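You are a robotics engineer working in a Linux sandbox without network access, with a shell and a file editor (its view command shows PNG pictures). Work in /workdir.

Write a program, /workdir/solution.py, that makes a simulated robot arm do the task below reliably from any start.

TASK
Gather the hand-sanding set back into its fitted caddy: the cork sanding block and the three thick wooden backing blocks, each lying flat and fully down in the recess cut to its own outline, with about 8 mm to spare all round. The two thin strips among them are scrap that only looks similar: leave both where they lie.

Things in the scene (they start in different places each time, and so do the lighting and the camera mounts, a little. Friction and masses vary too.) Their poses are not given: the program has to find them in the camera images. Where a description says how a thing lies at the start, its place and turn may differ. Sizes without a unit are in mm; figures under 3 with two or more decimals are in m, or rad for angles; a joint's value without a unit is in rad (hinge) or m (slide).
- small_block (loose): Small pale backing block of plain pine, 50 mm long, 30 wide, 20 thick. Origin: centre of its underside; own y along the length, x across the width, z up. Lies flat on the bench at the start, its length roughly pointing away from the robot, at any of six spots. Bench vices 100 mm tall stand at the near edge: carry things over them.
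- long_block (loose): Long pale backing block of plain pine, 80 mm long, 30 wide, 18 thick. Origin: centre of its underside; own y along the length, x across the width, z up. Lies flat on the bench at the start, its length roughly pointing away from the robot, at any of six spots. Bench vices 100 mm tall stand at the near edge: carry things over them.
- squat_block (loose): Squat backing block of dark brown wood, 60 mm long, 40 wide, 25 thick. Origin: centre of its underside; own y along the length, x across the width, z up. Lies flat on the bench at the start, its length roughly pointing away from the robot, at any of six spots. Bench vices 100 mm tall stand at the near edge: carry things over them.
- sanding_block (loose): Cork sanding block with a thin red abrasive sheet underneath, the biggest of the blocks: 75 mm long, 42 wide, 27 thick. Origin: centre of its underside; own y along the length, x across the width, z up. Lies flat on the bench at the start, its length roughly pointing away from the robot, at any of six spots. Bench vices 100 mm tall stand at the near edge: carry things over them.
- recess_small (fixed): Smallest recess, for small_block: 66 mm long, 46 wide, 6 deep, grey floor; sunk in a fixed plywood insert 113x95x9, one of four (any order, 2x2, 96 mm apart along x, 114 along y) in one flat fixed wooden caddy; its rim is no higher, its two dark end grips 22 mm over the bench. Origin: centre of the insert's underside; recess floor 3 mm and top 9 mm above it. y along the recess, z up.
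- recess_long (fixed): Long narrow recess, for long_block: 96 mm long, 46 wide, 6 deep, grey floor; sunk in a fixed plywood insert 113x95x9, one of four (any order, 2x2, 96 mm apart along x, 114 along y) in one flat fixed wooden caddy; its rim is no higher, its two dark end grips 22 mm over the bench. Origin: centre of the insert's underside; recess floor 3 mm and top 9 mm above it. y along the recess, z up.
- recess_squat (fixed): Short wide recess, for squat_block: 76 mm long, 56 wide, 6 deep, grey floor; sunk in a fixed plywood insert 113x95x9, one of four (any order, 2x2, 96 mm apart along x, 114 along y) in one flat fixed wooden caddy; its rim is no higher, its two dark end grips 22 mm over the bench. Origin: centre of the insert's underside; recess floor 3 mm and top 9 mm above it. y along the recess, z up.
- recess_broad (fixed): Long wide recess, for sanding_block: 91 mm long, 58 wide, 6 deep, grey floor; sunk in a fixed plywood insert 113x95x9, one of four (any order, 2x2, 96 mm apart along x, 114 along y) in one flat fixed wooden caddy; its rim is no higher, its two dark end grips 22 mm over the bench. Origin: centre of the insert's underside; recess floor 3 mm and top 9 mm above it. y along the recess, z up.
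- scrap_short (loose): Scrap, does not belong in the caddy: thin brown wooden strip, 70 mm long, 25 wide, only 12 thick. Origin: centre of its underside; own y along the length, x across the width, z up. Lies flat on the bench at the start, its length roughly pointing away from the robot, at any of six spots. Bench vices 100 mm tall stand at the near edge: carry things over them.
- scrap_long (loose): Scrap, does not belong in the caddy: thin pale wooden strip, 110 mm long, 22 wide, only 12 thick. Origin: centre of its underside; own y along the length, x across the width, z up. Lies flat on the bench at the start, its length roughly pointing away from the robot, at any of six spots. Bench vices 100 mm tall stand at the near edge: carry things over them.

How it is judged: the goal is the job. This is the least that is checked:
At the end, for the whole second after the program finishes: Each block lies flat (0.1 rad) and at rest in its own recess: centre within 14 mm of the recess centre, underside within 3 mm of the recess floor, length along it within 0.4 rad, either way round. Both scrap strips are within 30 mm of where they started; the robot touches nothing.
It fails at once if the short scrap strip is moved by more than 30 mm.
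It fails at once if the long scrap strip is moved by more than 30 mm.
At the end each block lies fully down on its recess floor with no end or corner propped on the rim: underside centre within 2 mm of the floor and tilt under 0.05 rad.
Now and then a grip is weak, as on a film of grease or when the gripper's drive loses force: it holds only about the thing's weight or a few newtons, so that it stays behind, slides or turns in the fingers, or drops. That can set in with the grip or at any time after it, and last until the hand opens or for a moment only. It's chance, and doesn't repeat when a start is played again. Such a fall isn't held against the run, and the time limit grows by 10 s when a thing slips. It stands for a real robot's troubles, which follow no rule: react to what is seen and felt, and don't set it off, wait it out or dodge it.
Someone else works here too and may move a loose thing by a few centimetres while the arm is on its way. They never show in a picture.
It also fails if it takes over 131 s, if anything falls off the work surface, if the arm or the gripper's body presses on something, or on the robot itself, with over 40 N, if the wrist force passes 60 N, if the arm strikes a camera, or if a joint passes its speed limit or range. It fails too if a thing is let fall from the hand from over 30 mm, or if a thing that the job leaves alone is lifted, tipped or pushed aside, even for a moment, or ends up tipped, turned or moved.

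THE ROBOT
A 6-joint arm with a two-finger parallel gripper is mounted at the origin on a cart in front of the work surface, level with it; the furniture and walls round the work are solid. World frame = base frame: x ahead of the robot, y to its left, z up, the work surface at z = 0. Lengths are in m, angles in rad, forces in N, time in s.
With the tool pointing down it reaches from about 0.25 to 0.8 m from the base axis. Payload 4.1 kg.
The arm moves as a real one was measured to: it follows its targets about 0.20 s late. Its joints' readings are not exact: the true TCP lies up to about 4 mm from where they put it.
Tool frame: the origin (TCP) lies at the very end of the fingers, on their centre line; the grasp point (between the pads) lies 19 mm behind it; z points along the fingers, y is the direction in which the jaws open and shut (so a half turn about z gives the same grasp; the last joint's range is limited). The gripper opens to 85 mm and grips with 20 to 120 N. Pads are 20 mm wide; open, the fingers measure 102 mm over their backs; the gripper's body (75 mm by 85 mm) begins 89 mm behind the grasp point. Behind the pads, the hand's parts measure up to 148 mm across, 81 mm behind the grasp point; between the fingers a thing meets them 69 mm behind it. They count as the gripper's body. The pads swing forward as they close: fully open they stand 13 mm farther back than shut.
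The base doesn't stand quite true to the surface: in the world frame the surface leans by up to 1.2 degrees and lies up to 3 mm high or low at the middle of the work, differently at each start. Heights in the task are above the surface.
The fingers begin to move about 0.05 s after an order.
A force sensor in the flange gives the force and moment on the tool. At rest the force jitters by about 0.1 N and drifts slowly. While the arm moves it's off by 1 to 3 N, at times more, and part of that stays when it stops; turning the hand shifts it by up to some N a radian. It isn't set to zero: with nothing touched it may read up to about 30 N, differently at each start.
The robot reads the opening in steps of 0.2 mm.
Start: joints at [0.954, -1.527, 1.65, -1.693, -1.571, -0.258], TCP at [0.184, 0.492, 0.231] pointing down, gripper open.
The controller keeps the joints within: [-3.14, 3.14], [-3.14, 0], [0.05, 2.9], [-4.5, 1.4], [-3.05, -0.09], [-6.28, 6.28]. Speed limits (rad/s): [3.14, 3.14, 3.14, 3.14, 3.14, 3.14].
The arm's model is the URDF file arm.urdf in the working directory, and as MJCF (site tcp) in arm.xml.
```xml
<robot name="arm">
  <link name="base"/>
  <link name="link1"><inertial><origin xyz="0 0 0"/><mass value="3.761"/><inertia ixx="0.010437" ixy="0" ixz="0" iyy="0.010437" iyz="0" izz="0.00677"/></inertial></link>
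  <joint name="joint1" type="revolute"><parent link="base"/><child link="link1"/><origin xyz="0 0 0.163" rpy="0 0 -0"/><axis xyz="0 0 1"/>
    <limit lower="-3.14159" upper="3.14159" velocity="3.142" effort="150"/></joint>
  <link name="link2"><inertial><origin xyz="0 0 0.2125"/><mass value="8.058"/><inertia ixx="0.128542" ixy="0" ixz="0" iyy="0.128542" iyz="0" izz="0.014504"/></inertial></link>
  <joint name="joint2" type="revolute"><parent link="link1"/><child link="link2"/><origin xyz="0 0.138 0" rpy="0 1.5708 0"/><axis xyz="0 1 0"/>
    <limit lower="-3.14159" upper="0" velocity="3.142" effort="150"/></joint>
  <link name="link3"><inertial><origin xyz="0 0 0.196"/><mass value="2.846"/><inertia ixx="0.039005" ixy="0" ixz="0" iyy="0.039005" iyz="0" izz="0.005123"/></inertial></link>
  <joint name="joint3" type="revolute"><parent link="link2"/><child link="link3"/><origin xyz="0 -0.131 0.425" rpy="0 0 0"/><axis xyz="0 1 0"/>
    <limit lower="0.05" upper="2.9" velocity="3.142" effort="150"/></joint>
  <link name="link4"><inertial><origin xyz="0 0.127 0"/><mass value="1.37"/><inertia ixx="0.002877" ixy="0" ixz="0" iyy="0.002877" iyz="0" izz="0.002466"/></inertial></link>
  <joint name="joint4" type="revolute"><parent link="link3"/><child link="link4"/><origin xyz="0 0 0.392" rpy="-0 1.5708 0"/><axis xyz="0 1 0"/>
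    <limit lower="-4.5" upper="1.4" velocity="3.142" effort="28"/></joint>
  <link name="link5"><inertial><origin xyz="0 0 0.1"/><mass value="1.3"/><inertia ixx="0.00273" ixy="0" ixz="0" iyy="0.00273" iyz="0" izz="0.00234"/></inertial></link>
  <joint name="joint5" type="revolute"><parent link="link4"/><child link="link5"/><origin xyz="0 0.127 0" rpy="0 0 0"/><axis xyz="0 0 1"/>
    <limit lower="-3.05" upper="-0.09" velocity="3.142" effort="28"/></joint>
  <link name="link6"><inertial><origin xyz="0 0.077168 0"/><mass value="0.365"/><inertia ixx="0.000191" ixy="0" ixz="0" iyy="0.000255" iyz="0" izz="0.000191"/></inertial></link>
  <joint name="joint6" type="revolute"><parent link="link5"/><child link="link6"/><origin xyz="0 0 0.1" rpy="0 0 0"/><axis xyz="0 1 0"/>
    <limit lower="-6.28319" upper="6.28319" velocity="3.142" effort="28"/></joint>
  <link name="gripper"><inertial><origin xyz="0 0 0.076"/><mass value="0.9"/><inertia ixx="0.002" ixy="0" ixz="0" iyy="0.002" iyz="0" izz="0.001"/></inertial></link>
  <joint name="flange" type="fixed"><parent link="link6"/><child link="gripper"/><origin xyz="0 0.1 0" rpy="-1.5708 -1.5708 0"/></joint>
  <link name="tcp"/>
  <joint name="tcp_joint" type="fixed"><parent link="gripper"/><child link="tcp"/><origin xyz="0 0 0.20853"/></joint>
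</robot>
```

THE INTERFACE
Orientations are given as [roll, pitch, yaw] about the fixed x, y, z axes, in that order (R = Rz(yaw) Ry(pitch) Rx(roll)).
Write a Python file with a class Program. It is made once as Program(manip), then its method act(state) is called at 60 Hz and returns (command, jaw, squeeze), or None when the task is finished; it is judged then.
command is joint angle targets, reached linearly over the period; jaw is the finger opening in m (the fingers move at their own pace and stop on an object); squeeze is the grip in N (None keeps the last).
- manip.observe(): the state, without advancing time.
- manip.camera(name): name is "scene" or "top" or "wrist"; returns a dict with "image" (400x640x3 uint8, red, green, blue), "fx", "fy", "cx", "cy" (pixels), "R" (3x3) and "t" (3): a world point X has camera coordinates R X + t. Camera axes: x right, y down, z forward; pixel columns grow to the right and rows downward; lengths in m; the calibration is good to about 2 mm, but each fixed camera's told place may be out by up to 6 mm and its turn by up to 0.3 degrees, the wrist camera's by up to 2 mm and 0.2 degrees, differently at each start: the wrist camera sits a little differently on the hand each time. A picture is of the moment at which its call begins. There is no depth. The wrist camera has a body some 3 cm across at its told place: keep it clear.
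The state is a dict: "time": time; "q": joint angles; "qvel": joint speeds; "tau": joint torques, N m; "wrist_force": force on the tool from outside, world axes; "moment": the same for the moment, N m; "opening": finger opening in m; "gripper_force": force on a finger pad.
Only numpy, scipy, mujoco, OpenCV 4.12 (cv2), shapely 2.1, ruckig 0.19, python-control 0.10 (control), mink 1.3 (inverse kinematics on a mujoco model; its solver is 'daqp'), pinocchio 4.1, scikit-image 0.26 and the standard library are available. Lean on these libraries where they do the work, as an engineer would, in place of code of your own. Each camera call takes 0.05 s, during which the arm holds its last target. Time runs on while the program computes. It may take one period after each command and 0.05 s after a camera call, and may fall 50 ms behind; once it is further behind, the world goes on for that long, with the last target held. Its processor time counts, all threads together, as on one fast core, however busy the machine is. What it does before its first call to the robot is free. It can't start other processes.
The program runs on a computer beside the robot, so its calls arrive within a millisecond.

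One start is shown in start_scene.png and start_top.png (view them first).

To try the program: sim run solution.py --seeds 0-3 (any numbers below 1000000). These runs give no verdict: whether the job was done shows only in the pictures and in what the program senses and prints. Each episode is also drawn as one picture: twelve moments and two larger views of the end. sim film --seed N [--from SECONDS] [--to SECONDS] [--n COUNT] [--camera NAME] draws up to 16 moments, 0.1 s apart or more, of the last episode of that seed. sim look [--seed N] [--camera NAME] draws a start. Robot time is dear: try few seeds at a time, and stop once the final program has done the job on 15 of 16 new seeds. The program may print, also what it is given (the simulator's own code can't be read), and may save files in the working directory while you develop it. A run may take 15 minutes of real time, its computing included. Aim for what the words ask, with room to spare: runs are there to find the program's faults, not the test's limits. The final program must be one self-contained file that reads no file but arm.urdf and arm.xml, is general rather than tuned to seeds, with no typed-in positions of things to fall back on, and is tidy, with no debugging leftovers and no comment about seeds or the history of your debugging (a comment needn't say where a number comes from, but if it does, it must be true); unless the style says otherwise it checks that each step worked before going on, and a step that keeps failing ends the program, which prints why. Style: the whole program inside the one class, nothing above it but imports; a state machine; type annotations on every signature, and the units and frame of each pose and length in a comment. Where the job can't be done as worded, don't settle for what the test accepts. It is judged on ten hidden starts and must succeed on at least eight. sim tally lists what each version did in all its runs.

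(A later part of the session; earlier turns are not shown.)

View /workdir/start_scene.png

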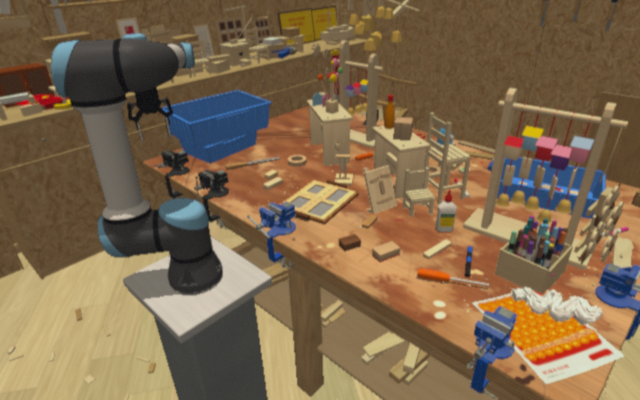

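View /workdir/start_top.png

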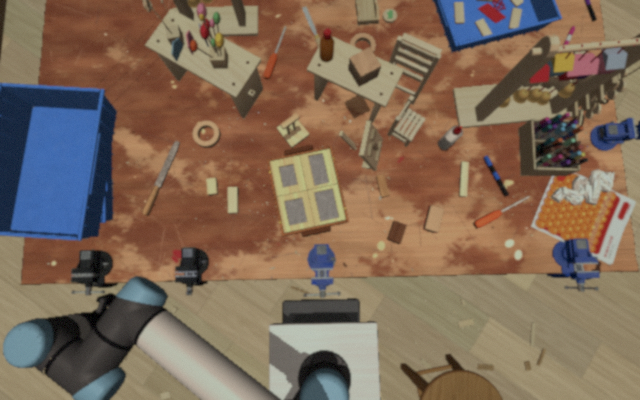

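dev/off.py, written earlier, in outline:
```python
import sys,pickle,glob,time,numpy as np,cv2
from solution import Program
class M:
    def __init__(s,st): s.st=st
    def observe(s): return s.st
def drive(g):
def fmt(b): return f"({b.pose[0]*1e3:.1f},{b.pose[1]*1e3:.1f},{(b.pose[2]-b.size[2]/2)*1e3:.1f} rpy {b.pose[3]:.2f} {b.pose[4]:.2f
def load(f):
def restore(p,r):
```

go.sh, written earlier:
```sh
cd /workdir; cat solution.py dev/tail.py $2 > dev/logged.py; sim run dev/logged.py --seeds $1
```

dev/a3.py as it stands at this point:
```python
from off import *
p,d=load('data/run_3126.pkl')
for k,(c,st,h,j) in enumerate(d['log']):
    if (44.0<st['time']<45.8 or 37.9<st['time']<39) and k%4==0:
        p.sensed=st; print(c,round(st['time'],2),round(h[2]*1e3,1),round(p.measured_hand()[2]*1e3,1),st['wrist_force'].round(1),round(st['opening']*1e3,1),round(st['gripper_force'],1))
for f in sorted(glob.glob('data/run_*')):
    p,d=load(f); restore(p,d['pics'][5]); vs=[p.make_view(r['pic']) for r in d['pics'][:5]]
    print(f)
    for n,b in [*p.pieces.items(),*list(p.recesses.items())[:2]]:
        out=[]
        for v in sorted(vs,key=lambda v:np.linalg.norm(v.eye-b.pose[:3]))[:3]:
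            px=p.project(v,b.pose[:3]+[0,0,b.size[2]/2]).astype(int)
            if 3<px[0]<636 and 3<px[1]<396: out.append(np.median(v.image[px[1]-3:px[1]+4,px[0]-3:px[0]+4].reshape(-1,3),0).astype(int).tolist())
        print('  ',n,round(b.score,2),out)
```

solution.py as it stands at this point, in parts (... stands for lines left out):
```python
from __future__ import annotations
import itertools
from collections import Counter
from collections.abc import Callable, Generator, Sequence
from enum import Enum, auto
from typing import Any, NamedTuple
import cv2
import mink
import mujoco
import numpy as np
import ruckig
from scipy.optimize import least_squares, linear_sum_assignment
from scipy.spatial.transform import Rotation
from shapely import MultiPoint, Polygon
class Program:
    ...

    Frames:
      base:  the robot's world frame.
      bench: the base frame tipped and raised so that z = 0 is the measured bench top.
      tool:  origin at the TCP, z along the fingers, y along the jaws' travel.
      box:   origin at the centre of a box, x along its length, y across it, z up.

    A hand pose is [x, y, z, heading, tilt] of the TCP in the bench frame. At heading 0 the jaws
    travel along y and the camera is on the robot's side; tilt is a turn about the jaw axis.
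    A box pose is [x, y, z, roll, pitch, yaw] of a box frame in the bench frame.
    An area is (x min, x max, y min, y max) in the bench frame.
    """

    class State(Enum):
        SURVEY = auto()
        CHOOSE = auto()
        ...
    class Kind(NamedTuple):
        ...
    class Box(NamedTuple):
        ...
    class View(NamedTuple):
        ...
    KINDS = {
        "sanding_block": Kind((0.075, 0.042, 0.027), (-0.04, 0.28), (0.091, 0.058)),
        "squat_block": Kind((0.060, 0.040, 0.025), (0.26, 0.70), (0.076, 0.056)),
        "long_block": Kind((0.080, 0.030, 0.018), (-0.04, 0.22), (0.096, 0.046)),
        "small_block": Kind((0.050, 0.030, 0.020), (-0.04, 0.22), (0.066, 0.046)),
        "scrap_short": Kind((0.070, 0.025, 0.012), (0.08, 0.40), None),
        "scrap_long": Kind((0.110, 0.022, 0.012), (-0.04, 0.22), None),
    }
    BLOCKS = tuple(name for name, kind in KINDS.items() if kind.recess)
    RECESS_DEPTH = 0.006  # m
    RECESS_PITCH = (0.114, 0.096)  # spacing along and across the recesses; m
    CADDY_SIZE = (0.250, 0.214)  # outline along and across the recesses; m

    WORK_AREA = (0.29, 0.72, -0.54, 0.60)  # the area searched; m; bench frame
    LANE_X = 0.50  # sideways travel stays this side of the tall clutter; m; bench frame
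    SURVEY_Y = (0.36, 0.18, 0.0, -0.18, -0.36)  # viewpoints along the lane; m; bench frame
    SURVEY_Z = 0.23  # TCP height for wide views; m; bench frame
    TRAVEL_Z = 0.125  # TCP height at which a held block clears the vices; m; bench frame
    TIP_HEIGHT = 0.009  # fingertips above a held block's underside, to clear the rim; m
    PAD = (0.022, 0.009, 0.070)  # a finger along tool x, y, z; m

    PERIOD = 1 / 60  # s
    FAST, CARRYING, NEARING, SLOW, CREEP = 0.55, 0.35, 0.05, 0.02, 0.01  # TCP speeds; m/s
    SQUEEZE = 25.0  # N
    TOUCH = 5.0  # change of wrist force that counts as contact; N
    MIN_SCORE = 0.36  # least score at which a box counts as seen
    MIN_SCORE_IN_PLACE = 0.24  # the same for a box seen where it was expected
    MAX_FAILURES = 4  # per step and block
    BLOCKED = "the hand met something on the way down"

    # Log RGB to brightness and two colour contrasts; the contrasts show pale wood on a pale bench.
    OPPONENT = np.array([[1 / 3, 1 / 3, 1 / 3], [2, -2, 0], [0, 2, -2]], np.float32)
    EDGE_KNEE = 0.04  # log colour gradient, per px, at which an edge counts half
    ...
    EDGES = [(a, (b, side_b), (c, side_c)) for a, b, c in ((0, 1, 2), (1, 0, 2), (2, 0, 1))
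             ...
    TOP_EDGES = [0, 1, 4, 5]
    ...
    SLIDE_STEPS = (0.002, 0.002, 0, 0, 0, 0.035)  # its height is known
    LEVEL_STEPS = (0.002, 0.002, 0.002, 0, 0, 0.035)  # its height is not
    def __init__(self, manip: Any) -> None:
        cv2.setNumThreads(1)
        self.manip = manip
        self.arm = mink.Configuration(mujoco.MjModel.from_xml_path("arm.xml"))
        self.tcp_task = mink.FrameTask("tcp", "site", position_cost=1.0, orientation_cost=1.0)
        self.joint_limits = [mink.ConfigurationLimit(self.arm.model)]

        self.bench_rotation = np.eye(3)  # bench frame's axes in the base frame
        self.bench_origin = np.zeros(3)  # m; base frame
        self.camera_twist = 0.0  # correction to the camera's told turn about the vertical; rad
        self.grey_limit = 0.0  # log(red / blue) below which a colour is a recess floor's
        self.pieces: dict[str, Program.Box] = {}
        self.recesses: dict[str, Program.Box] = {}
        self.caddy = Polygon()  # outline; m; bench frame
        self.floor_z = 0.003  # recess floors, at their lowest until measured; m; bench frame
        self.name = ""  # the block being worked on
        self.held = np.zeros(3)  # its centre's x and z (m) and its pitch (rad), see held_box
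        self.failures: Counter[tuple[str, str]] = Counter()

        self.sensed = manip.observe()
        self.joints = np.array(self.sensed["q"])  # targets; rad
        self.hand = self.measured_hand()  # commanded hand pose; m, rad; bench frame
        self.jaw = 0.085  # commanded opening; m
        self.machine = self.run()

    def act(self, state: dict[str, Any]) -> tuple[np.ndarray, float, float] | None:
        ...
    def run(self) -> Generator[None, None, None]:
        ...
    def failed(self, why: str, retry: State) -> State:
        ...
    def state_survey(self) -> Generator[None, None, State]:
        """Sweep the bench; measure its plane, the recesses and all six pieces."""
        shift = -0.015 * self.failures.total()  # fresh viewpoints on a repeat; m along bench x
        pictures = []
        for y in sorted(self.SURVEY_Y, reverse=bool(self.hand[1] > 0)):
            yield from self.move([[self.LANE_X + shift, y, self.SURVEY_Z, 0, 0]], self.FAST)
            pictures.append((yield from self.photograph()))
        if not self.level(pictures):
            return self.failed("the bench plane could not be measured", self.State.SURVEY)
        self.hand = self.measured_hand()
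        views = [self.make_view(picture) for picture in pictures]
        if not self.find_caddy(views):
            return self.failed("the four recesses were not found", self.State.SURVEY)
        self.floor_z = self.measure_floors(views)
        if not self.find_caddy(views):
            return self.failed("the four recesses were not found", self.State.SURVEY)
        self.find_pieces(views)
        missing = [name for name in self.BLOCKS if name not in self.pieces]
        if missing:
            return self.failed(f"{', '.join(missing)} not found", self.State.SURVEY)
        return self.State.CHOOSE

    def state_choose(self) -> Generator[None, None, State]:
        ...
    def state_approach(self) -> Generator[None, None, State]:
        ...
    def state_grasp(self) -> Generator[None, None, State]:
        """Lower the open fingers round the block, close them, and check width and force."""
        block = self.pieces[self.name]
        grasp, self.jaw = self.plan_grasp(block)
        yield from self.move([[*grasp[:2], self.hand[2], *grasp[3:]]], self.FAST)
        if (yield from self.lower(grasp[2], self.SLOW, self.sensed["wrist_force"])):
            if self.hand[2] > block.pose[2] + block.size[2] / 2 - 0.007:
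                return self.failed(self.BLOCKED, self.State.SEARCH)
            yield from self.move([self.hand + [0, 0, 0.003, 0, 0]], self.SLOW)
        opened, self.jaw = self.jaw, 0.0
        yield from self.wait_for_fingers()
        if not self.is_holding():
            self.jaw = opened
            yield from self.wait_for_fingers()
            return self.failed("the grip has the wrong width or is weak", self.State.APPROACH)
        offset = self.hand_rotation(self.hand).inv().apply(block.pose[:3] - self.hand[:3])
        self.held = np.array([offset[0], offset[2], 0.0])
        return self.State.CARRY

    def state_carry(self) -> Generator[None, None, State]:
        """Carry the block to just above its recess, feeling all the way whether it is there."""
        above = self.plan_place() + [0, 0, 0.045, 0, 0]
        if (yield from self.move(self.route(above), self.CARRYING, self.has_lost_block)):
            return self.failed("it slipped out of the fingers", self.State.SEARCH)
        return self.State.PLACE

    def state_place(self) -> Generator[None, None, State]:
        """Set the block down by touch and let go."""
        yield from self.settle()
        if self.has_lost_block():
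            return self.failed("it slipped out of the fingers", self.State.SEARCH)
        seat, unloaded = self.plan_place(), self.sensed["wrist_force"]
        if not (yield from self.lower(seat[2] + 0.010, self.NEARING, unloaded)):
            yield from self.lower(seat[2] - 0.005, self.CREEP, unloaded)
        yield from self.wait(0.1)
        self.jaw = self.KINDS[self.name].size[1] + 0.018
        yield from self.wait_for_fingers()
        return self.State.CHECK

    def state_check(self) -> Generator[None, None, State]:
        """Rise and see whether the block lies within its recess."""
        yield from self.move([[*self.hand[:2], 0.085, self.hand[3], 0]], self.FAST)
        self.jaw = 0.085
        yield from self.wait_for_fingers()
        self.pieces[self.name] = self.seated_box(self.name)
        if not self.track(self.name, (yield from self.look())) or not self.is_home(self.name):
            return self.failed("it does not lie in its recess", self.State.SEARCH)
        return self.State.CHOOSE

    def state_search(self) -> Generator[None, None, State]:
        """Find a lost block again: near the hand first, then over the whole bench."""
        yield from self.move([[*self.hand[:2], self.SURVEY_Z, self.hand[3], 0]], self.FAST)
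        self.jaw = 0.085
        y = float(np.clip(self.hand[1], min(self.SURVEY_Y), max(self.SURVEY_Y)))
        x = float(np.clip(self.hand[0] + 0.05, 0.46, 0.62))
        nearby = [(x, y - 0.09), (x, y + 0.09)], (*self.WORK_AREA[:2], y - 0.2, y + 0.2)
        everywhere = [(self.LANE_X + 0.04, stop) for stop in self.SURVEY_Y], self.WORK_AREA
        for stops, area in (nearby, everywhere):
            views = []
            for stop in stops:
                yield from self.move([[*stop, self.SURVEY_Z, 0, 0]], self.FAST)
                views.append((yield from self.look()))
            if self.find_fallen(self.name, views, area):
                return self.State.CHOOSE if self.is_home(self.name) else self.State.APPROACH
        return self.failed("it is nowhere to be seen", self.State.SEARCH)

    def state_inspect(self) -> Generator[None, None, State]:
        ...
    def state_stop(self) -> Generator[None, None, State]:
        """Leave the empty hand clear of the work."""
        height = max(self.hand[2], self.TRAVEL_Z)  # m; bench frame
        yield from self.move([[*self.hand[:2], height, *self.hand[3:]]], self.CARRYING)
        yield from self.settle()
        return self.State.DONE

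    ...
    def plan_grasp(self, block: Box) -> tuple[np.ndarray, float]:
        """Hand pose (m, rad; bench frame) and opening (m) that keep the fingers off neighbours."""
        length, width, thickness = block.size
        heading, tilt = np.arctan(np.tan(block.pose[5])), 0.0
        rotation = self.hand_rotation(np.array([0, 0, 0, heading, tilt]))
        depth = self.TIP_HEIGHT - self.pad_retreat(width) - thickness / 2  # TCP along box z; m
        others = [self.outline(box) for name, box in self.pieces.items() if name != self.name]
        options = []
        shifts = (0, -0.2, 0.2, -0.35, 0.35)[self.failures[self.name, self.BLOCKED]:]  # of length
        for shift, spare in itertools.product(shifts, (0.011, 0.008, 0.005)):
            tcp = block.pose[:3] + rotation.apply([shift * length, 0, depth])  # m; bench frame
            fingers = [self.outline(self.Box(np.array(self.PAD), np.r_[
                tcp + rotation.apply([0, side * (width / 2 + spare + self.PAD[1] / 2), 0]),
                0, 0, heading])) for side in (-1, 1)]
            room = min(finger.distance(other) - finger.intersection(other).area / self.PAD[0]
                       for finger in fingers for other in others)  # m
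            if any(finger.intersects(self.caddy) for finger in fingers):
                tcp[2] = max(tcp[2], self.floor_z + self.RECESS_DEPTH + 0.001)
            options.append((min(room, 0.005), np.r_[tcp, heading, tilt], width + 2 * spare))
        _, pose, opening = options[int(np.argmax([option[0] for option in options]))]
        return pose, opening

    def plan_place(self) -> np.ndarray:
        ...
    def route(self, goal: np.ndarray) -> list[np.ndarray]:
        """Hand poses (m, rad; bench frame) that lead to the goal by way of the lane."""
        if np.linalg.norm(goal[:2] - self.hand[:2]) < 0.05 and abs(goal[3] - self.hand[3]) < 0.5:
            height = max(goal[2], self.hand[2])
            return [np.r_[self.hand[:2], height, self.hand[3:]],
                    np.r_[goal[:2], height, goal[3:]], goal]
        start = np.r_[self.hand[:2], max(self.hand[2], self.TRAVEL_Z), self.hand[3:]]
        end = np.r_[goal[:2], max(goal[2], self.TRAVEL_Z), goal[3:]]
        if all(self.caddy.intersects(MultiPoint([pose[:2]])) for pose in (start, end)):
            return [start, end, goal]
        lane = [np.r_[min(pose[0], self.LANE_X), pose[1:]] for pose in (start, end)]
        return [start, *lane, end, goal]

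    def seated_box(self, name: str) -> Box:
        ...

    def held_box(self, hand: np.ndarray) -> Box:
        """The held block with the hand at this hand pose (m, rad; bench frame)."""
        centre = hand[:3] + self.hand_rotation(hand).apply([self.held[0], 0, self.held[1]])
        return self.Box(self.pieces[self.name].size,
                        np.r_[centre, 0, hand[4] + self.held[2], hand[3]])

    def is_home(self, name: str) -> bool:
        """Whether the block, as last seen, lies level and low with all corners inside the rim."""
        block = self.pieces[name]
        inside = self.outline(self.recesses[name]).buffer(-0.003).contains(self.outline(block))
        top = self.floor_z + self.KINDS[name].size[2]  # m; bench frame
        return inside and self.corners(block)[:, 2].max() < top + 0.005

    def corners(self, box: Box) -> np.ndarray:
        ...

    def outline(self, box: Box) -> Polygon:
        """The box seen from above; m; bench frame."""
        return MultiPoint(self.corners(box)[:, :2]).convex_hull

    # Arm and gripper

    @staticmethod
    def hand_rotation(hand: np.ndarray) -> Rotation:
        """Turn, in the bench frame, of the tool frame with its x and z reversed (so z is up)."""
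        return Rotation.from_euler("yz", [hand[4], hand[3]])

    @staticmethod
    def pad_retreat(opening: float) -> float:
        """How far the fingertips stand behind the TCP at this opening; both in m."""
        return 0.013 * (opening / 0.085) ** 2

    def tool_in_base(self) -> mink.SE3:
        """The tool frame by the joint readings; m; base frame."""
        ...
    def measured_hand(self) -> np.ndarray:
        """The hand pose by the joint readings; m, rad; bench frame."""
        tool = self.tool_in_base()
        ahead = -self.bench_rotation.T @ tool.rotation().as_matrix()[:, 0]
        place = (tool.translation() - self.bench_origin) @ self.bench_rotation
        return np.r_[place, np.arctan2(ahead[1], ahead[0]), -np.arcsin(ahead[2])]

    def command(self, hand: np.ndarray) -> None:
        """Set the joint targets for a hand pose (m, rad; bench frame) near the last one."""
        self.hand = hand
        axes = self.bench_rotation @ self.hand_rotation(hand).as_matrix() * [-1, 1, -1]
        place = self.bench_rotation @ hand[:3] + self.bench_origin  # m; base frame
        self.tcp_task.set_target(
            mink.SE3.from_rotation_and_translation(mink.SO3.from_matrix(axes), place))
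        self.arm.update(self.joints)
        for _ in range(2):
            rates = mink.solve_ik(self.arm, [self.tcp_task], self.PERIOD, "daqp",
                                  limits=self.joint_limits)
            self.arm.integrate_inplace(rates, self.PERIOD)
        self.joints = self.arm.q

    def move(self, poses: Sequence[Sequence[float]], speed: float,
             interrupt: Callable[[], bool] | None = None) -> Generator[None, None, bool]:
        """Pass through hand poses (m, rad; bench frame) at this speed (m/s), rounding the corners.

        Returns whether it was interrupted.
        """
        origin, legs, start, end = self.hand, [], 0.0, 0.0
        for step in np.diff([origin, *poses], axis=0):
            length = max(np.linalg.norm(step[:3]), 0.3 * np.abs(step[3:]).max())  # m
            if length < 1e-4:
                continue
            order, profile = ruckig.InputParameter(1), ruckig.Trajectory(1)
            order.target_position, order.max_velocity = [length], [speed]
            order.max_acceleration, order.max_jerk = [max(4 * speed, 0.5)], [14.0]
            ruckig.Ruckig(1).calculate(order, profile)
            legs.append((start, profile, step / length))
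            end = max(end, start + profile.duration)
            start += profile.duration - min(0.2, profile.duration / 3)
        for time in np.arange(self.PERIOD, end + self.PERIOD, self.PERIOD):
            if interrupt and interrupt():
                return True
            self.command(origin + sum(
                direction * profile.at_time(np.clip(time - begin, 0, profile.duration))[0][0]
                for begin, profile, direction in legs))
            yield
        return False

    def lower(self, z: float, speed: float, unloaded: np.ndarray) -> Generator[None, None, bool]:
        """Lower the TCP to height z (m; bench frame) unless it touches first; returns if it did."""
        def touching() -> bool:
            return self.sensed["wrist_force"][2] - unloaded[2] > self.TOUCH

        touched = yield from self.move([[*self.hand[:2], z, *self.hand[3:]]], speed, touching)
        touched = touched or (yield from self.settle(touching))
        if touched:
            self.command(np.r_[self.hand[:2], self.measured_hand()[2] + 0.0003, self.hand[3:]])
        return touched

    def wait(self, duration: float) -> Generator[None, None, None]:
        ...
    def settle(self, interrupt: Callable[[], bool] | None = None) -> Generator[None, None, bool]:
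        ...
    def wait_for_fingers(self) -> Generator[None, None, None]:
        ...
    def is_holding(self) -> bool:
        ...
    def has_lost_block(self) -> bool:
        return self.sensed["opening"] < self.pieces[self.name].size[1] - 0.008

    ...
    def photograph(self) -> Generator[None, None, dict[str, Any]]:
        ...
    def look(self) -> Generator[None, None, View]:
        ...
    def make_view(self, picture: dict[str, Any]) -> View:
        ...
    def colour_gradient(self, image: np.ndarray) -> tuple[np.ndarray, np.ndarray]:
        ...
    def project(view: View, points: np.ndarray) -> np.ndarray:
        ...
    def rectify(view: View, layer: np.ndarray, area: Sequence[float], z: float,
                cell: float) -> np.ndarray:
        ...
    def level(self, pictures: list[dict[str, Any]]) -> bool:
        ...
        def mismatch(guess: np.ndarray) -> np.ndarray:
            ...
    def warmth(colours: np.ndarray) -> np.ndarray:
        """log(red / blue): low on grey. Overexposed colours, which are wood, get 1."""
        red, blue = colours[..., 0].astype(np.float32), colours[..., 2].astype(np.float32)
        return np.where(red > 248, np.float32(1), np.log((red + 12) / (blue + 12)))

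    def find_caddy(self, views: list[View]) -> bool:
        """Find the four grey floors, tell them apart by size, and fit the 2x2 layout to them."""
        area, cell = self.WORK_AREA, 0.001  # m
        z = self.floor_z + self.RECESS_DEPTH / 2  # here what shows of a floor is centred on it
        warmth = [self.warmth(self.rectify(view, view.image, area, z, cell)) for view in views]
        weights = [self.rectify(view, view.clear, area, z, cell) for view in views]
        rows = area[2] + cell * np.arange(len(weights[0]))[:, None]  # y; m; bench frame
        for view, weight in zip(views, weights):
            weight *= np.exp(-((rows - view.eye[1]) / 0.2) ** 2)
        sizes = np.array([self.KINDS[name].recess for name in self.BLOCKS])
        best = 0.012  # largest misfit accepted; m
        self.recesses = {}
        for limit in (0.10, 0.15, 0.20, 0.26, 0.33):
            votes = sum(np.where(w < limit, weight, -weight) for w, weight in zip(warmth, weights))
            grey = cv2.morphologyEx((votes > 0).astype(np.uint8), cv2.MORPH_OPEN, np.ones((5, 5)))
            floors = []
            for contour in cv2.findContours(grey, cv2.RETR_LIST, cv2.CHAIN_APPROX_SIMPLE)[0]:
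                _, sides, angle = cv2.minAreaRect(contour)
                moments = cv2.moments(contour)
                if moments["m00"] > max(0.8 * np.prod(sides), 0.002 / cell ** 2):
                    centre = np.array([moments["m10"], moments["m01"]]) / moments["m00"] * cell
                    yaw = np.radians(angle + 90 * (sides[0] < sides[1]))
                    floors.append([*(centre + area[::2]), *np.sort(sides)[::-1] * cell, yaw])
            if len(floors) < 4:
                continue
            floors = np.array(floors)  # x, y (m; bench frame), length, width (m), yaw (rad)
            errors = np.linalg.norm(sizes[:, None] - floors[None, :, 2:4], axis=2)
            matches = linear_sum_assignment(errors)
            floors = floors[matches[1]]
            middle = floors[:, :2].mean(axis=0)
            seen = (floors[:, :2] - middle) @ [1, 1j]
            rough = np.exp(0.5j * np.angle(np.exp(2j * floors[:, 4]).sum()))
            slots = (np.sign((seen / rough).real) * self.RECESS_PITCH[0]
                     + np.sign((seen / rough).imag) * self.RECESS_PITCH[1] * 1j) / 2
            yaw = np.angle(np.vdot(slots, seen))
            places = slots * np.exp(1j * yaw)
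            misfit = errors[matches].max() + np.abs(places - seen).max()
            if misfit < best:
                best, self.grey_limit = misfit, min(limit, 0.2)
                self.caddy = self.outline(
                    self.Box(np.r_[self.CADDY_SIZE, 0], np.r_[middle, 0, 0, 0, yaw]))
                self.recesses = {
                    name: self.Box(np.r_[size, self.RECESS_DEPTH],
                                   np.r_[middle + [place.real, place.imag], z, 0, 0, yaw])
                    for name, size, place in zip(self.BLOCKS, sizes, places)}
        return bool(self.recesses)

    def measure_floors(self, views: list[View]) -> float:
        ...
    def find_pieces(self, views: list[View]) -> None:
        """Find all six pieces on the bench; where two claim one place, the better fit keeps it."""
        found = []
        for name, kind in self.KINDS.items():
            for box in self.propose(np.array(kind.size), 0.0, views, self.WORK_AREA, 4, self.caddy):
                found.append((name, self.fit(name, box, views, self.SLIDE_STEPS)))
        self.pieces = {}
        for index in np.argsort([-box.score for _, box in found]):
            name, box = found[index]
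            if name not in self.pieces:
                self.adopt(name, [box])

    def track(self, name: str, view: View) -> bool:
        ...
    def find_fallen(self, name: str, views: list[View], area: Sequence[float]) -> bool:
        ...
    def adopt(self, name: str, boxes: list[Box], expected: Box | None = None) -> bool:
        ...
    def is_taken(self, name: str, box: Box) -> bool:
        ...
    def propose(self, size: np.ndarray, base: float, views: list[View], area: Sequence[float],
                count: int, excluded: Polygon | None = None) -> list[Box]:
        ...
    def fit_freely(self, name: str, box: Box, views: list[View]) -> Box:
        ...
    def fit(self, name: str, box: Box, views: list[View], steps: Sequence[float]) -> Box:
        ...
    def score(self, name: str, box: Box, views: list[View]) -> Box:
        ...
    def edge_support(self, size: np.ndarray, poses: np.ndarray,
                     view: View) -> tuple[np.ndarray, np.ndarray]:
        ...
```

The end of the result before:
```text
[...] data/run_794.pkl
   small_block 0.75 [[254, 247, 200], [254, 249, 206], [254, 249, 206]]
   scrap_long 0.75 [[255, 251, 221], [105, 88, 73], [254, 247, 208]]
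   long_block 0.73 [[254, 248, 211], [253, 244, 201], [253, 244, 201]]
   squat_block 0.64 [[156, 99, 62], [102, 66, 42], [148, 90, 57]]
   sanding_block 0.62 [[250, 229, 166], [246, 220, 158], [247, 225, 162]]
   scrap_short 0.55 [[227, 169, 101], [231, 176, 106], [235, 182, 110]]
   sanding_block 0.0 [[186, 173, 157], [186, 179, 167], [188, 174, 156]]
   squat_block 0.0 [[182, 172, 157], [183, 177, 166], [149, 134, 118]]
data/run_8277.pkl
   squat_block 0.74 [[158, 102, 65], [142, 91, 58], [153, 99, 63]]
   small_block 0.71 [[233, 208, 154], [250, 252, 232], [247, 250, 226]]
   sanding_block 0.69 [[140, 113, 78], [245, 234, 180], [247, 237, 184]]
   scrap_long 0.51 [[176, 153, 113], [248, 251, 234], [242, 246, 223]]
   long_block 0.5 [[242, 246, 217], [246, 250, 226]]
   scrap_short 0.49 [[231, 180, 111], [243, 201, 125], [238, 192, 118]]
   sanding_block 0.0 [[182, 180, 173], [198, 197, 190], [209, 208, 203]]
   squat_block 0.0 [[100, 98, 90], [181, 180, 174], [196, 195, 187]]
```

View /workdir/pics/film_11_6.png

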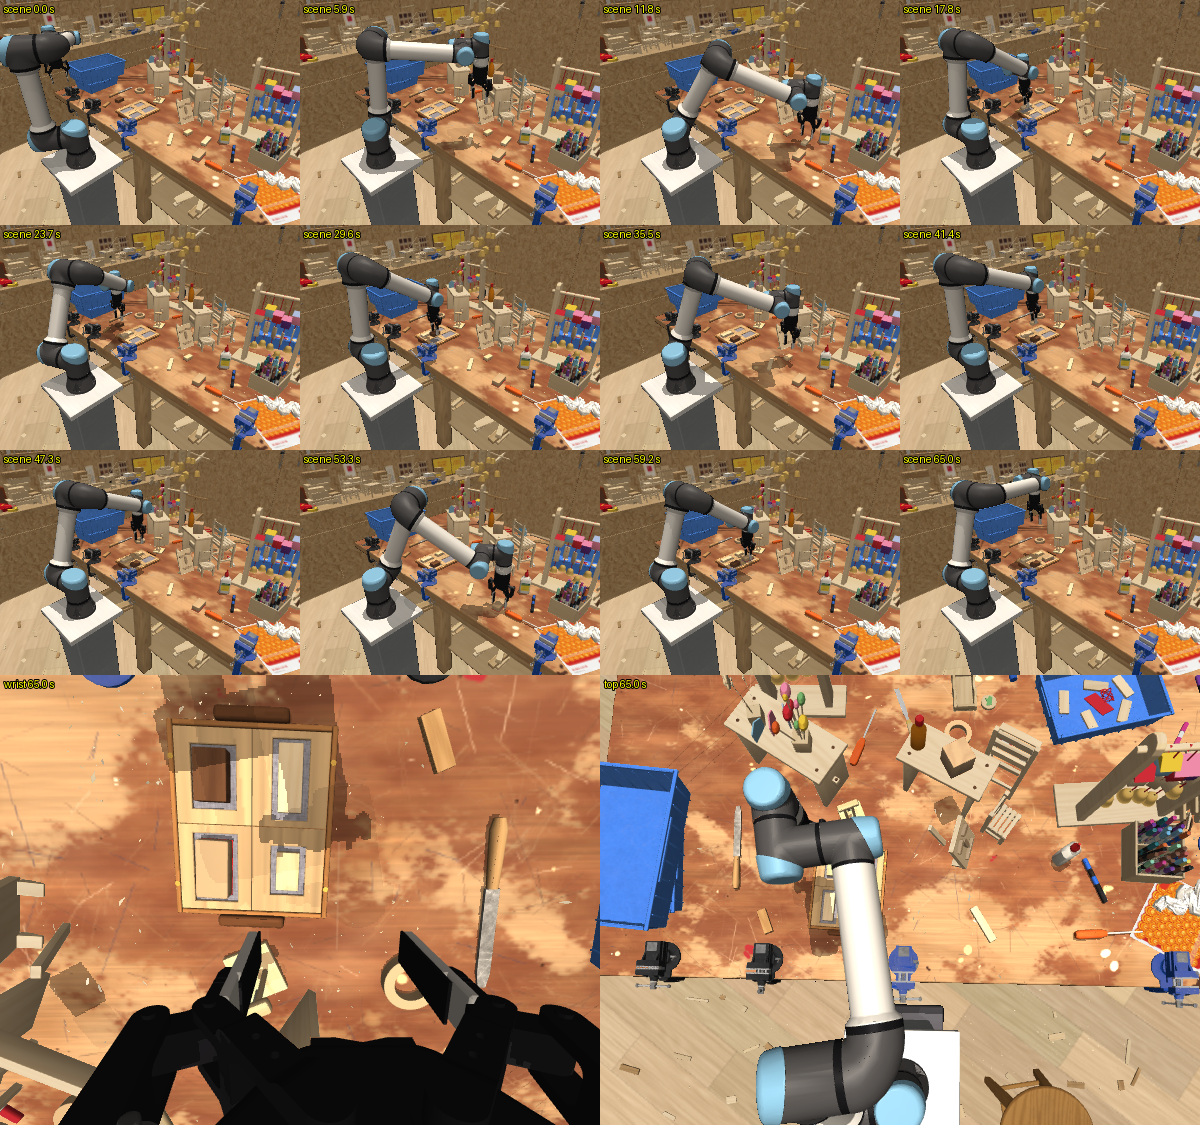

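```bash
cd /workdir; cat > dev/ed.py <<'E'
s=open('/workdir/solution.py').read()
def rep(a,b):
    global s
    assert s.count(a)>=1,a
    s=s.replace(a,b)
def between(a,b,new):
    global s
    i=s.index(a); j=s.index(b,i); s=s[:i]+new+s[j:]
def save(): open('/workdir/solution.py','w').write(s)
E
cd dev; python - <<'E'
from ed import *
rep("np.where(red > 248,","np.where(colours[..., 1] > 240,")
rep("best, self.grey_limit = misfit, min(limit, 0.2)\n","""best = misfit
                on_floor = [w[(grey > 0) & (weight > 0.5)] for w, weight in zip(warmth, weights)]
                self.grey_limit = np.median(np.concatenate(on_floor)) + 0.08
""")
rep("seat[2] - 0.005, self.CREEP","seat[2] - 0.002, self.CREEP")
save()
E
cd ..; cat > dev/marg.py <<'E'
from off import *
for f in sorted(sys.argv[1:] or glob.glob('data/run_*')):
    p,d=load(f); restore(p,d['pics'][5]); vs=[p.make_view(r['pic']) for r in d['pics'][:5]]
    p.floor_z=.003; p.find_caddy(vs); p.floor_z=p.measure_floors(vs); p.find_caddy(vs)
    out=[]
    for n in p.BLOCKS:
        k=p.KINDS[n]; bs=[p.fit(n,b,vs,p.SLIDE_STEPS) for b in p.propose(np.array(k.size),0,vs,p.WORK_AREA,10,p.caddy)]
        tr=[i for i,b in enumerate(bs) if np.linalg.norm(b.pose[:2]-p.pieces[n].pose[:2])<.004]
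        fl=max([b for b in bs if not p.is_taken(n,b) and np.linalg.norm(b.pose[:2]-p.pieces[n].pose[:2])>.05] or [p.Box(0,np.zeros(6),-1)],key=lambda b:b.score)
        out.append(f"{n[:5]} #{tr[0] if tr else -1} {bs[tr[0]].score if tr else -1:.2f}/{fl.score:.2f}@{fl.pose[0]:.2f},{fl.pose[1]:.2f}")
    print(f,round(float(p.grey_limit),2),round(p.floor_z*1e3,1),' | '.join(out))
    rng=np.random.default_rng(0); out=[]
    for r in d['pics']:
        if r['state']=='APPROACH':
            v=restore(p,r); n=p.name; ok=p.track(n,v); t=p.pieces[n]; e=[]
            for k in range(3):
                a=rng.uniform(0,6.28); dd=rng.uniform(.01,.045); p.pieces[n]=t._replace(pose=t.pose+[dd*np.cos(a),dd*np.sin(a),0,0,0,rng.uniform(-.3,.3)])
                e.append(f"{np.linalg.norm(p.pieces[n].pose[:2]-t.pose[:2])*1e3:.0f}" if p.track(n,v) else 'X')
            out.append(f"{n[:2]} {t.score:.2f}:{','.join(e)}")
    print('     ',' '.join(out))
E
python dev/marg.py
```

```text
data/run_1226.pkl 0.13 9.0 sandi #0 0.74/0.23@0.66,-0.43 | squat #0 0.69/-0.22@0.66,-0.43 | long_ #0 0.78/0.23@0.34,0.43 | small #0 0.60/0.16@0.67,-0.44
      lo 0.79:0,0,0 lo 0.77:0,0,0 sq 0.69:0,0,0 sq 0.64:0,0,0 sm 0.56:0,0,0 sm 0.52:0,0,0 sa 0.70:0,0,0 sa 0.69:0,0,0
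data/run_276205.pkl 0.1 10.0 sandi #0 0.51/0.27@0.34,0.42 | squat #0 0.50/-0.21@0.33,0.42 | long_ #0 0.74/0.32@0.34,0.43 | small #2 0.50/0.26@0.42,0.10
      sm 0.52:0,0,0 sm 0.54:0,0,0 lo 0.59:0,0,0 lo 0.55:0,0,0 sq 0.45:0,0,0 sq 0.43:0,0,0 sa 0.48:0,0,0 sa 0.41:0,0,0 sa 0.56:0,0,0 sa 0.51:0,0,0
data/run_3126.pkl 0.08 10.0 sandi #0 0.66/0.27@0.64,-0.44 | squat #0 0.65/0.03@0.39,-0.50 | long_ #0 0.80/0.24@0.65,-0.45 | small #0 0.76/0.02@0.61,-0.51
      lo 0.79:0,0,0 lo 0.79:0,0,0 sq 0.68:0,0,0 sq 0.70:0,0,0 sm 0.78:0,0,0 sm 0.78:0,0,0 sa 0.58:0,0,0 sa 0.54:0,0,0
data/run_794.pkl 0.22 9.0 sandi #0 0.62/0.30@0.34,0.42 | squat #0 0.64/0.29@0.49,-0.51 | long_ #0 0.73/0.12@0.61,-0.53 | small #0 0.75/0.09@0.61,-0.52
      sa 0.50:0,1,0 sa 0.51:0,0,0 lo 0.76:0,0,0 lo 0.75:0,0,0 sm 0.66:0,0,0 sm 0.71:0,0,0 sq 0.72:0,0,0 sq 0.72:0,0,0
data/run_8277.pkl 0.12 9.0 sandi #0 0.69/0.28@0.51,-0.44 | squat #0 0.74/0.29@0.40,-0.00 | long_ #0 0.79/0.24@0.34,0.43 | small #0 0.81/0.27@0.50,-0.51
      sa 0.69:0,0,0 sa 0.66:0,0,0 sq 0.65:0,0,0 sq 0.67:0,0,0 sm 0.75:0,0,0 sm 0.75:0,0,0 lo 0.74:0,0,0 lo 0.73:0,0,0
```

```bash
cd /workdir/dev; python - <<'E'
import ed
from ed import *
rep("""    A hand pose is [x, y, z, heading, tilt] of the TCP in the bench frame. At heading 0 the jaws
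    travel along y and the camera is on the robot's side; tilt is a turn about the jaw axis.
""","""    A hand pose is [x, y, z, heading] of the TCP in the bench frame, fingers pointing down. At
    heading 0 the jaws travel along y and the camera is on the robot's side, away from the clutter.
""")
rep("        self.held = np.zeros(3)  # its centre's x and z (m) and its pitch (rad), see held_box\n",
    "        self.held = np.zeros(2)  # its centre ahead of and above the TCP when gripped; m\n")
rep("self.SURVEY_Z, 0, 0]]","self.SURVEY_Z, 0]]")
rep("self.hand[3], 0]]","self.hand[3]]]")
rep("[[*grasp[:2], self.hand[2], *grasp[3:]]]","[[*grasp[:2], self.hand[2], grasp[3]]]")
rep("""            if self.hand[2] > block.pose[2] + block.size[2] / 2 - 0.007:
""","""            tips = self.hand[2] + self.pad_retreat(self.jaw)  # height; m; bench frame
            if tips > block.pose[2] + block.size[2] / 2 - 0.004:
""")
rep("self.move([self.hand + [0, 0, 0.003, 0, 0]], self.SLOW)\n","self.move_to_height(self.hand[2] + 0.003, self.SLOW)\n            yield from self.settle()\n")
rep("""        offset = self.hand_rotation(self.hand).inv().apply(block.pose[:3] - self.hand[:3])
        self.held = np.array([offset[0], offset[2], 0.0])
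""","""        offset = block.pose[:3] - self.hand[:3]  # m; bench frame
        self.held = np.array([offset @ self.ahead(self.hand[3]), offset[2]])
""")
between("        above = self.plan_place()","        seat, unloaded",'''        above = self.plan_place() + [0, 0, 0.045, 0]  # hand pose
        lost = yield from self.move(self.route(above), self.CARRYING, self.has_lost_block)
        if lost or (yield from self.settle(self.has_lost_block)):
            self.pieces[self.name] = self.held_box(self.measured_hand())
            return self.failed("it slipped out of the fingers", self.State.SEARCH)
        return self.State.PLACE

    def state_place(self) -> Generator[None, None, State]:
        """Set the block down by touch, keeping the fingertips above the rim, and let go."""
''')
rep("self.move([[*self.hand[:2], 0.085, self.hand[3]]], self.FAST)","self.move_to_height(self.CHECK_Z, self.FAST)")
rep("    TRAVEL_Z =","    CHECK_Z = 0.085  # TCP height for a close view of a recess; m; bench frame\n    TRAVEL_Z =")
rep("self.move([[*self.hand[:2], self.SURVEY_Z, self.hand[3]]], self.FAST)","self.move_to_height(self.SURVEY_Z, self.FAST)")
rep('''        """Find a lost block again: near the hand first, then over the whole bench."""''','''        """Find a lost block again: near its last known place first, then over the whole bench."""''')
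rep('''        y = float(np.clip(self.hand[1], min(self.SURVEY_Y), max(self.SURVEY_Y)))
        x = float(np.clip(self.hand[0] + 0.05, 0.46, 0.62))
''','''        x, y = self.pieces[self.name].pose[:2] + [0.05, 0]  # viewpoint; m; bench frame
        x, y = np.clip(x, 0.46, 0.62), np.clip(y, min(self.SURVEY_Y), max(self.SURVEY_Y))
''')
between("        height = max(self.hand[2], self.TRAVEL_Z)  #","        yield from self.settle()","        yield from self.move_to_height(self.SURVEY_Z, self.FAST)\n")
between("        heading, tilt = np.arctan","    def route",'''        favoured = self.hand[3] / 4  # of the two headings that fit, take the one nearer this; rad
        heading = favoured + np.arctan(np.tan(block.pose[5] - favoured))
        along, across = self.ahead(heading), self.ahead(heading + np.pi / 2)
        lift = self.TIP_HEIGHT - self.pad_retreat(width) - thickness / 2  # TCP over centre; m
        others = [self.outline(box) for name, box in self.pieces.items() if name != self.name]
        shifts = (0, -0.2, 0.2, -0.35, 0.35)[self.failures[self.name, self.BLOCKED]:]  # of length
        options = []
        for shift, spare in itertools.product(shifts, (0.008, 0.005)):  # spare per side; m
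            tcp = block.pose[:3] + shift * length * along + [0, 0, lift]  # m; bench frame
            reach = (width / 2 + spare + self.PAD[1] / 2) * across  # TCP to a finger; m
            fingers = [self.outline(self.Box(np.array(self.PAD), np.r_[place, 0, 0, heading]))
                       for place in (tcp - reach, tcp + reach)]
            room = min(finger.distance(other) - finger.intersection(other).area / self.PAD[0]
                       for finger in fingers for other in others)  # m; negative for an overlap
            if any(finger.intersects(self.caddy) for finger in fingers):
                tcp[2] = max(tcp[2], self.floor_z + self.RECESS_DEPTH + 0.001)
            options.append((min(room, 0.004), np.r_[tcp, heading], width + 2 * spare))
        _, hand, opening = options[int(np.argmax([option[0] for option in options]))]
        return hand, opening

    def plan_place(self) -> np.ndarray:
        """Hand pose (m, rad; bench frame) at which the held block lies on its recess floor."""
        seated = self.seated_box(self.name).pose
        tcp = seated[:3] - self.held[0] * self.ahead(seated[5]) - [0, 0, self.held[1]]
        return np.r_[tcp, seated[5]]

''')
rep("""            return [np.r_[self.hand[:2], height, self.hand[3:]],
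                    np.r_[goal[:2], height, goal[3:]], goal]""","""            return [np.r_[pose[:2], height, pose[3]] for pose in (self.hand, goal)] + [goal]""")
between("        start = np.r_[self.hand[:2], max","        lane = [","""        start, end = (np.r_[pose[:2], max(pose[2], self.TRAVEL_Z), pose[3]]
                      for pose in (self.hand, goal))
        if self.caddy.contains(MultiPoint([start[:2], end[:2]])):
            return [start, end, goal]
""")
between("        centre = hand[:3] + self.hand_rot","    def is_home","""        centre = hand[:3] + self.held[0] * self.ahead(hand[3]) + [0, 0, self.held[1]]
        return self.Box(self.pieces[self.name].size, np.r_[centre, 0, 0, hand[3]])

""")
between("    def hand_rotation","    @staticmethod\n    def pad_retreat",'''    def ahead(heading: float) -> np.ndarray:
        """The level unit vector, in the bench frame, at this heading (rad)."""
        return np.array([np.cos(heading), np.sin(heading), 0])

''')
rep("np.arctan2(ahead[1], ahead[0]), -np.arcsin(ahead[2])]","np.arctan2(ahead[1], ahead[0])]")
rep("self.bench_rotation @ self.hand_rotation(hand).as_matrix() * [-1, 1, -1]",'self.bench_rotation @ Rotation.from_euler("yz", [np.pi, hand[3]]).as_matrix()')
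rep("0.3 * np.abs(step[3:]).max())  # m","0.5 * abs(step[3]))  # m; a radian as 0.5 m")
rep("    def lower(",'''    def move_to_height(self, z: float, speed: float,
                       interrupt: Callable[[], bool] | None = None) -> Generator[None, None, bool]:
        """Move the TCP straight up or down to z (m; bench frame); otherwise as move."""
        return (yield from self.move([[*self.hand[:2], z, self.hand[3]]], speed, interrupt))

    def lower(''')
rep("self.move([[*self.hand[:2], z, *self.hand[3:]]], speed, touching)","self.move_to_height(z, speed, touching)")
rep("+ 0.0003, self.hand[3:]])","+ 0.0003, self.hand[3]])")
rep("< self.pieces[self.name].size[1] - 0.008","< 0.45 * self.pieces[self.name].size[1]")
rep("self.WORK_AREA, 4, self.caddy","self.WORK_AREA, 6, self.caddy")
rep("        missing = [name for name in self.BLOCKS if name not in self.pieces]\n","""        needed = self.MIN_SCORE if self.failures else self.SURE_SCORE
        missing = [name for name in self.BLOCKS
                   if name not in self.pieces or self.pieces[name].score < needed]
""")
rep("    MIN_SCORE = 0.36","    SURE_SCORE = 0.45  # below this score for a block, the survey is made once more\n    MIN_SCORE = 0.36")
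rep("""        if not self.find_caddy(views):
            return self.failed("the four recesses were not found", self.State.SURVEY)
        self.floor_z = self.measure_floors(views)
        if not self.find_caddy(views):
""","""        if self.find_caddy(views):
            self.floor_z = self.measure_floors(views)
            self.find_caddy(views)
        if not self.recesses:
""")
save()
E
cat > inject.py <<'E'

_Logged = Program
class Program(_Logged):
    """dev only: sets the block down from <25 mm at an awkward place, then acts as if it had been lost."""
    done=set()
    def state_carry(s):
        k=len(s.done)
        if s.name in s.done or k>=3: return (yield from super().state_carry())
        s.done.add(s.name); mode=(int(s.tag)+k*2)%6 if k else int(s.tag)%3
        c=np.array(s.caddy.centroid.coords[0]); yaw=s.recesses[s.name].pose[5]; a=s.ahead(yaw)[:2]; b=s.ahead(yaw+np.pi/2)[:2]
        r=s.recesses[s.name].pose; placed=[n for n in s.BLOCKS if s.is_home(n)]
        if mode==0: g=[*(r[:2]+.015*a+.012*b),.032,yaw+.5]
        elif mode==1: g=[*(c+.112*b-.03*a),.032,yaw+1.2]
        elif mode==2: g=[*(c-.02*a),.032,yaw-1.55]
        elif mode==3 and placed: g=[*(s.pieces[placed[0]].pose[:2]+.03*a*np.sign((c-s.pieces[placed[0]].pose[:2])@a)),.052,yaw+.3]
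        elif mode==4:
            q=s.pieces['scrap_short'].pose; g=[*(q[:2]+s.ahead(q[5]+np.pi/2)[:2]*.03*(-np.sign(q[1]))),.028,q[5]]
        else: g=[*(c+.115*b+.0*a),.032,yaw]
        print('inject mode',mode,np.array(g))
        yield from s.move(s.route(np.array(g)),s.CARRYING); yield from s.settle()
        s.jaw=.07; yield from s.wait_for_fingers(); yield from s.move_to_height(.12,s.FAST)
        s.pieces[s.name]=s.held_box(s.hand+[0,.04,0,0])
        return s.failed('injected',s.State.SEARCH)
E
cd ..; python dev/off.py | tail -2 | cut -c1-100; bash dev/go.sh 7-9 dev/inject.py
```

```text
floor 0.0085 0.7621065470000001
3.8346027970000005 {'long_block': '(484.0,390.2,0.0 rpy 0.00 0.00 -0.15 s0.83)', 'sanding_block': '(
seed 7: ran (25.25 s, 0.82 s of it while the program computed)
  peaks (forces smoothed over 0.04 s; joint_speed as a share of its limit): {'wrist_N': 1.9, 'joint_speed': 0.46}
  printed:
    7.2 s, survey: the four recesses were not found
    7.2 SURVEY tag 1891 grey 0.0 floor 3.0 
    12.7 s, survey: the four recesses were not found
    12.7 SURVEY tag 1891 grey 0.0 floor 3.0 
    18.2 s, survey: the four recesses were not found
    18.2 SURVEY tag 1891 grey 0.0 floor 3.0 
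    23.7 s, survey: the four recesses were not found
    Giving up, as that has happened 4 times.
    23.7 SURVEY tag 1891 grey 0.0 floor 3.0 
seed 8: ran (108.11 s, 3.36 s of it while the program computed)
  peaks (forces smoothed over 0.04 s; joint_speed as a share of its limit): {'wrist_N': 8.76, 'joint_speed': 0.47}; upsets: ['small_block was moved 16 mm at 10.0 s']
  printed:
    7.2 SURVEY tag 281 grey 0.1395921 floor 9.0 long_bl(549.9,416.9,0.0 rpy 0.00 0.00 0.47 s0.75) scrap_s(438.4,319.4,0.0 rpy 0.00 0.00 0.33 s0.75) scrap_l(439.2,-213.4,0.0 rpy 0.00 0.00 0.41 s0.73) small_b(442.9,-373.8,0.0 rpy 0.00 0.00 -0.45 s0.71) squat_b(516.0,-281.3,0.0 rpy 0.00 0.00 -0.29 s0.66) sanding(361.2,-289.5,0.0 rpy 0.00 0.00 -0.32 s0.56)
    11.9 APPROACH small_block (452.1,-362.1,0.0 rpy 0.00 0.00 -0.44 s0.66) [0.05 0.03 0.02]
    inject mode 2 [ 0.531  0.155  0.032 -1.413]
    19.0 s, small_block: injected
    22.8 SEARCH small_block (529.9,155.7,11.7 rpy 0.00 0.00 -1.47 s0.44) [0.05 0.03 0.02]
    27.1 APPROACH small_block (528.2,154.1,11.7 rpy 0.00 0.00 -1.41 s0.42) [0.05 0.03 0.02]
    36.5 PLACE under 7.0
    37.6 CHECK small off(-1.4,-0.6) z0.0 yaw-0.036 rp0.00,0.00 s0.72
    40.9 APPROACH long_block (550.9,417.5,0.0 rpy 0.00 0.00 0.47 s0.74) [0.08  0.03  0.018]
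    inject mode 1 [0.506 0.264 0.032 1.337]
    47.7 s, long_block: injected
    51.5 SEARCH long_block (505.3,281.1,6.8 rpy -0.06 0.15 1.25 s0.72) [0.08  0.03  0.018]
    55.5 APPROACH long_block (505.4,283.1,6.8 rpy -0.06 0.15 1.24 s0.66) [0.08  0.03  0.018]
    63.8 PLACE under 16.5
    64.8 CHECK long_ off(-0.7,-0.2) z0.0 yaw-0.033 rp0.00,0.00 s0.69
    68.5 APPROACH squat_block (516.0,-283.0,0.0 rpy 0.00 0.00 -0.30 s0.65) [0.06  0.04  0.025]
    inject mode 3 [0.584 0.113 0.052 0.437]
    75.7 s, squat_block: injected
    78.7 SEARCH squat_block (587.3,98.7,17.3 rpy 0.00 0.00 0.51 s0.71) [0.06  0.04  0.025]
    81.4 APPROACH squat_block (589.8,102.9,17.3 rpy 0.00 0.00 0.50 s0.79) [0.06  0.04  0.025]
    89.3 PLACE under 7.0
    90.3 CHECK squat off(-3.3,-0.5) z0.0 yaw0.018 rp0.00,0.00 s0.73
    93.5 APPROACH sanding_block (360.3,-290.6,0.0 rpy 0.00 0.00 -0.31 s0.55) [0.075 0.042 0.027]
    102.9 PLACE under 8.7
    103.8 CHECK sandi off(-0.1,-1.0) z-0.0 yaw-0.001 rp0.00,0.00 s0.70
    All four blocks lie in their recesses.
    106.6 INSPECT sandi off(-1.2,0.4) z0.3 yaw-0.018 rp0.00,0.00 s0.73 | squat off(-3.6,-0.1) z-2.3 yaw0.020 rp0.00,0.00 s0.82 | long_ off(-2.2,-1.5) z-0.7 yaw-0.016 rp0.00,0.00 s0.62 | small off(-0.5,-0.5) z1.3 yaw-0.041 rp0.00,0.00 s0.69
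seed 9: ran (107.07 s, 3.3 s of it while the program computed)
  peaks (forces smoothed over 0.04 s; joint_speed as a share of its limit): {'wrist_N': 13.59, 'joint_speed': 0.51}; upsets: ['small_block was moved 22 mm at 10.0 s']
  printed:
    7.2 SURVEY tag 3329 grey 0.15095168 floor 9.0 sanding(549.6,-277.6,0.0 rpy 0.00 0.00 0.47 s0.78) long_bl(461.3,-87.3,0.0 rpy 0.00 0.00 -0.05 s0.75) small_b(380.7,-276.0,0.0 rpy 0.00 0.00 0.41 s0.69) scrap_s(403.4,296.8,0.0 rpy 0.00 0.00 0.29 s0.69) scrap_l(425.4,-179.0,0.0 rpy 0.00 0.00 -0.04 s0.65) squat_b(475.2,375.2,0.0 rpy 0.00 0.00 0.01 s0.55)
    11.9 APPROACH sanding_block (550.1,-278.7,0.0 rpy 0.00 0.00 0.47 s0.67) [0.075 0.042 0.027]
    inject mode 2 [ 0.523  0.083  0.032 -1.417]
    20.9 s, sanding_block: injected
    24.8 SEARCH sanding_block (521.4,84.4,11.0 rpy -0.01 0.07 -1.45 s0.63) [0.075 0.042 0.027]
    28.9 APPROACH sanding_block (520.8,81.9,11.0 rpy 0.00 0.00 -1.46 s0.65) [0.075 0.042 0.027]
    38.7 PLACE under 7.0
    39.6 CHECK sandi off(-2.6,0.4) z-0.0 yaw0.007 rp0.00,0.00 s0.60
    42.8 APPROACH long_block (462.2,-88.1,0.0 rpy 0.00 0.00 -0.04 s0.71) [0.08  0.03  0.018]
    inject mode 1 [0.498 0.193 0.032 1.333]
    50.0 s, long_block: injected
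    53.8 SEARCH long_block (496.5,210.2,6.1 rpy -0.06 0.15 1.23 s0.59) [0.08  0.03  0.018]
    57.6 APPROACH long_block (496.5,210.9,6.1 rpy -0.06 0.15 1.22 s0.74) [0.08  0.03  0.018]
    65.9 PLACE under 15.2
    66.9 CHECK long_ off(-0.7,0.8) z0.0 yaw-0.029 rp0.00,0.00 s0.67
    70.0 APPROACH squat_block (476.0,375.8,0.0 rpy 0.00 0.00 0.02 s0.54) [0.06  0.04  0.025]
    inject mode 3 [0.573 0.042 0.052 0.433]
    76.8 s, squat_block: injected
    79.7 SEARCH squat_block (518.9,29.5,12.2 rpy 0.00 0.06 -0.09 s0.74) [0.06  0.04  0.025]
    82.5 APPROACH squat_block (519.7,29.5,12.2 rpy 0.00 0.00 -0.07 s0.53) [0.06  0.04  0.025]
    89.2 PLACE under 12.3
    90.2 CHECK squat off(0.9,0.3) z0.0 yaw0.001 rp0.00,0.00 s0.59
    93.3 APPROACH small_block (362.0,-286.7,0.0 rpy 0.00 0.00 0.41 s0.59) [0.05 0.03 0.02]
    101.5 PLACE under 8.8
    102.5 CHECK small off(0.0,0.3) z0.0 yaw-0.006 rp0.00,0.00 s0.74
    All four blocks lie in their recesses.
    105.5 INSPECT sandi off(-2.3,2.1) z2.3 yaw0.008 rp0.00,0.00 s0.68 | squat off(0.5,0.1) z-3.3 yaw-0.007 rp0.00,0.00 s0.78 | long_ off(-0.6,1.5) z-2.7 yaw-0.034 rp0.00,0.00 s0.61 | small off(-0.7,1.2) z-3.3 yaw0.002 rp0.00,0.00 s0.66
seed 7 drawn, picture: /workdir/pics/film_14_7.png
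seed 8 drawn, picture: /workdir/pics/film_14_8.png
seed 9 drawn, picture: /workdir/pics/film_14_9.png
3 run
Traceback (most recent call last):
  File "/workdir/dev/off.py", line 38, in <module>
    t=time.process_time(); p.hand=p.measured_hand(); n=sum(1 for _ in p.move([[.5,.3,.2,0,0]],.5)); print(n,(time.process_time()-t)/n)
                                                       ~~~^^^^^^^^^^^^^^^^^^^^^^^^^^^^^^^^^^^^^^^^
  File "/workdir/dev/off.py", line 38, in <genexpr>
    t=time.process_time(); p.hand=p.measured_hand(); n=sum(1 for _ in p.move([[.5,.3,.2,0,0]],.5)); print(n,(time.process_time()-t)/n)
                                                                      ~~~~~~^^^^^^^^^^^^^^^^^^^^^
  File "/workdir/solution.py", line 414, in move
    for step in np.diff([origin, *poses], axis=0):
                ~~~~~~~^^^^^^^^^^^^^^^^^^^^^^^^^^
ValueError: setting an array element with a sequence. The requested array has an inhomogeneous shape after 1 dimensions. The detected shape was (2,) + inhomogeneous part.
```

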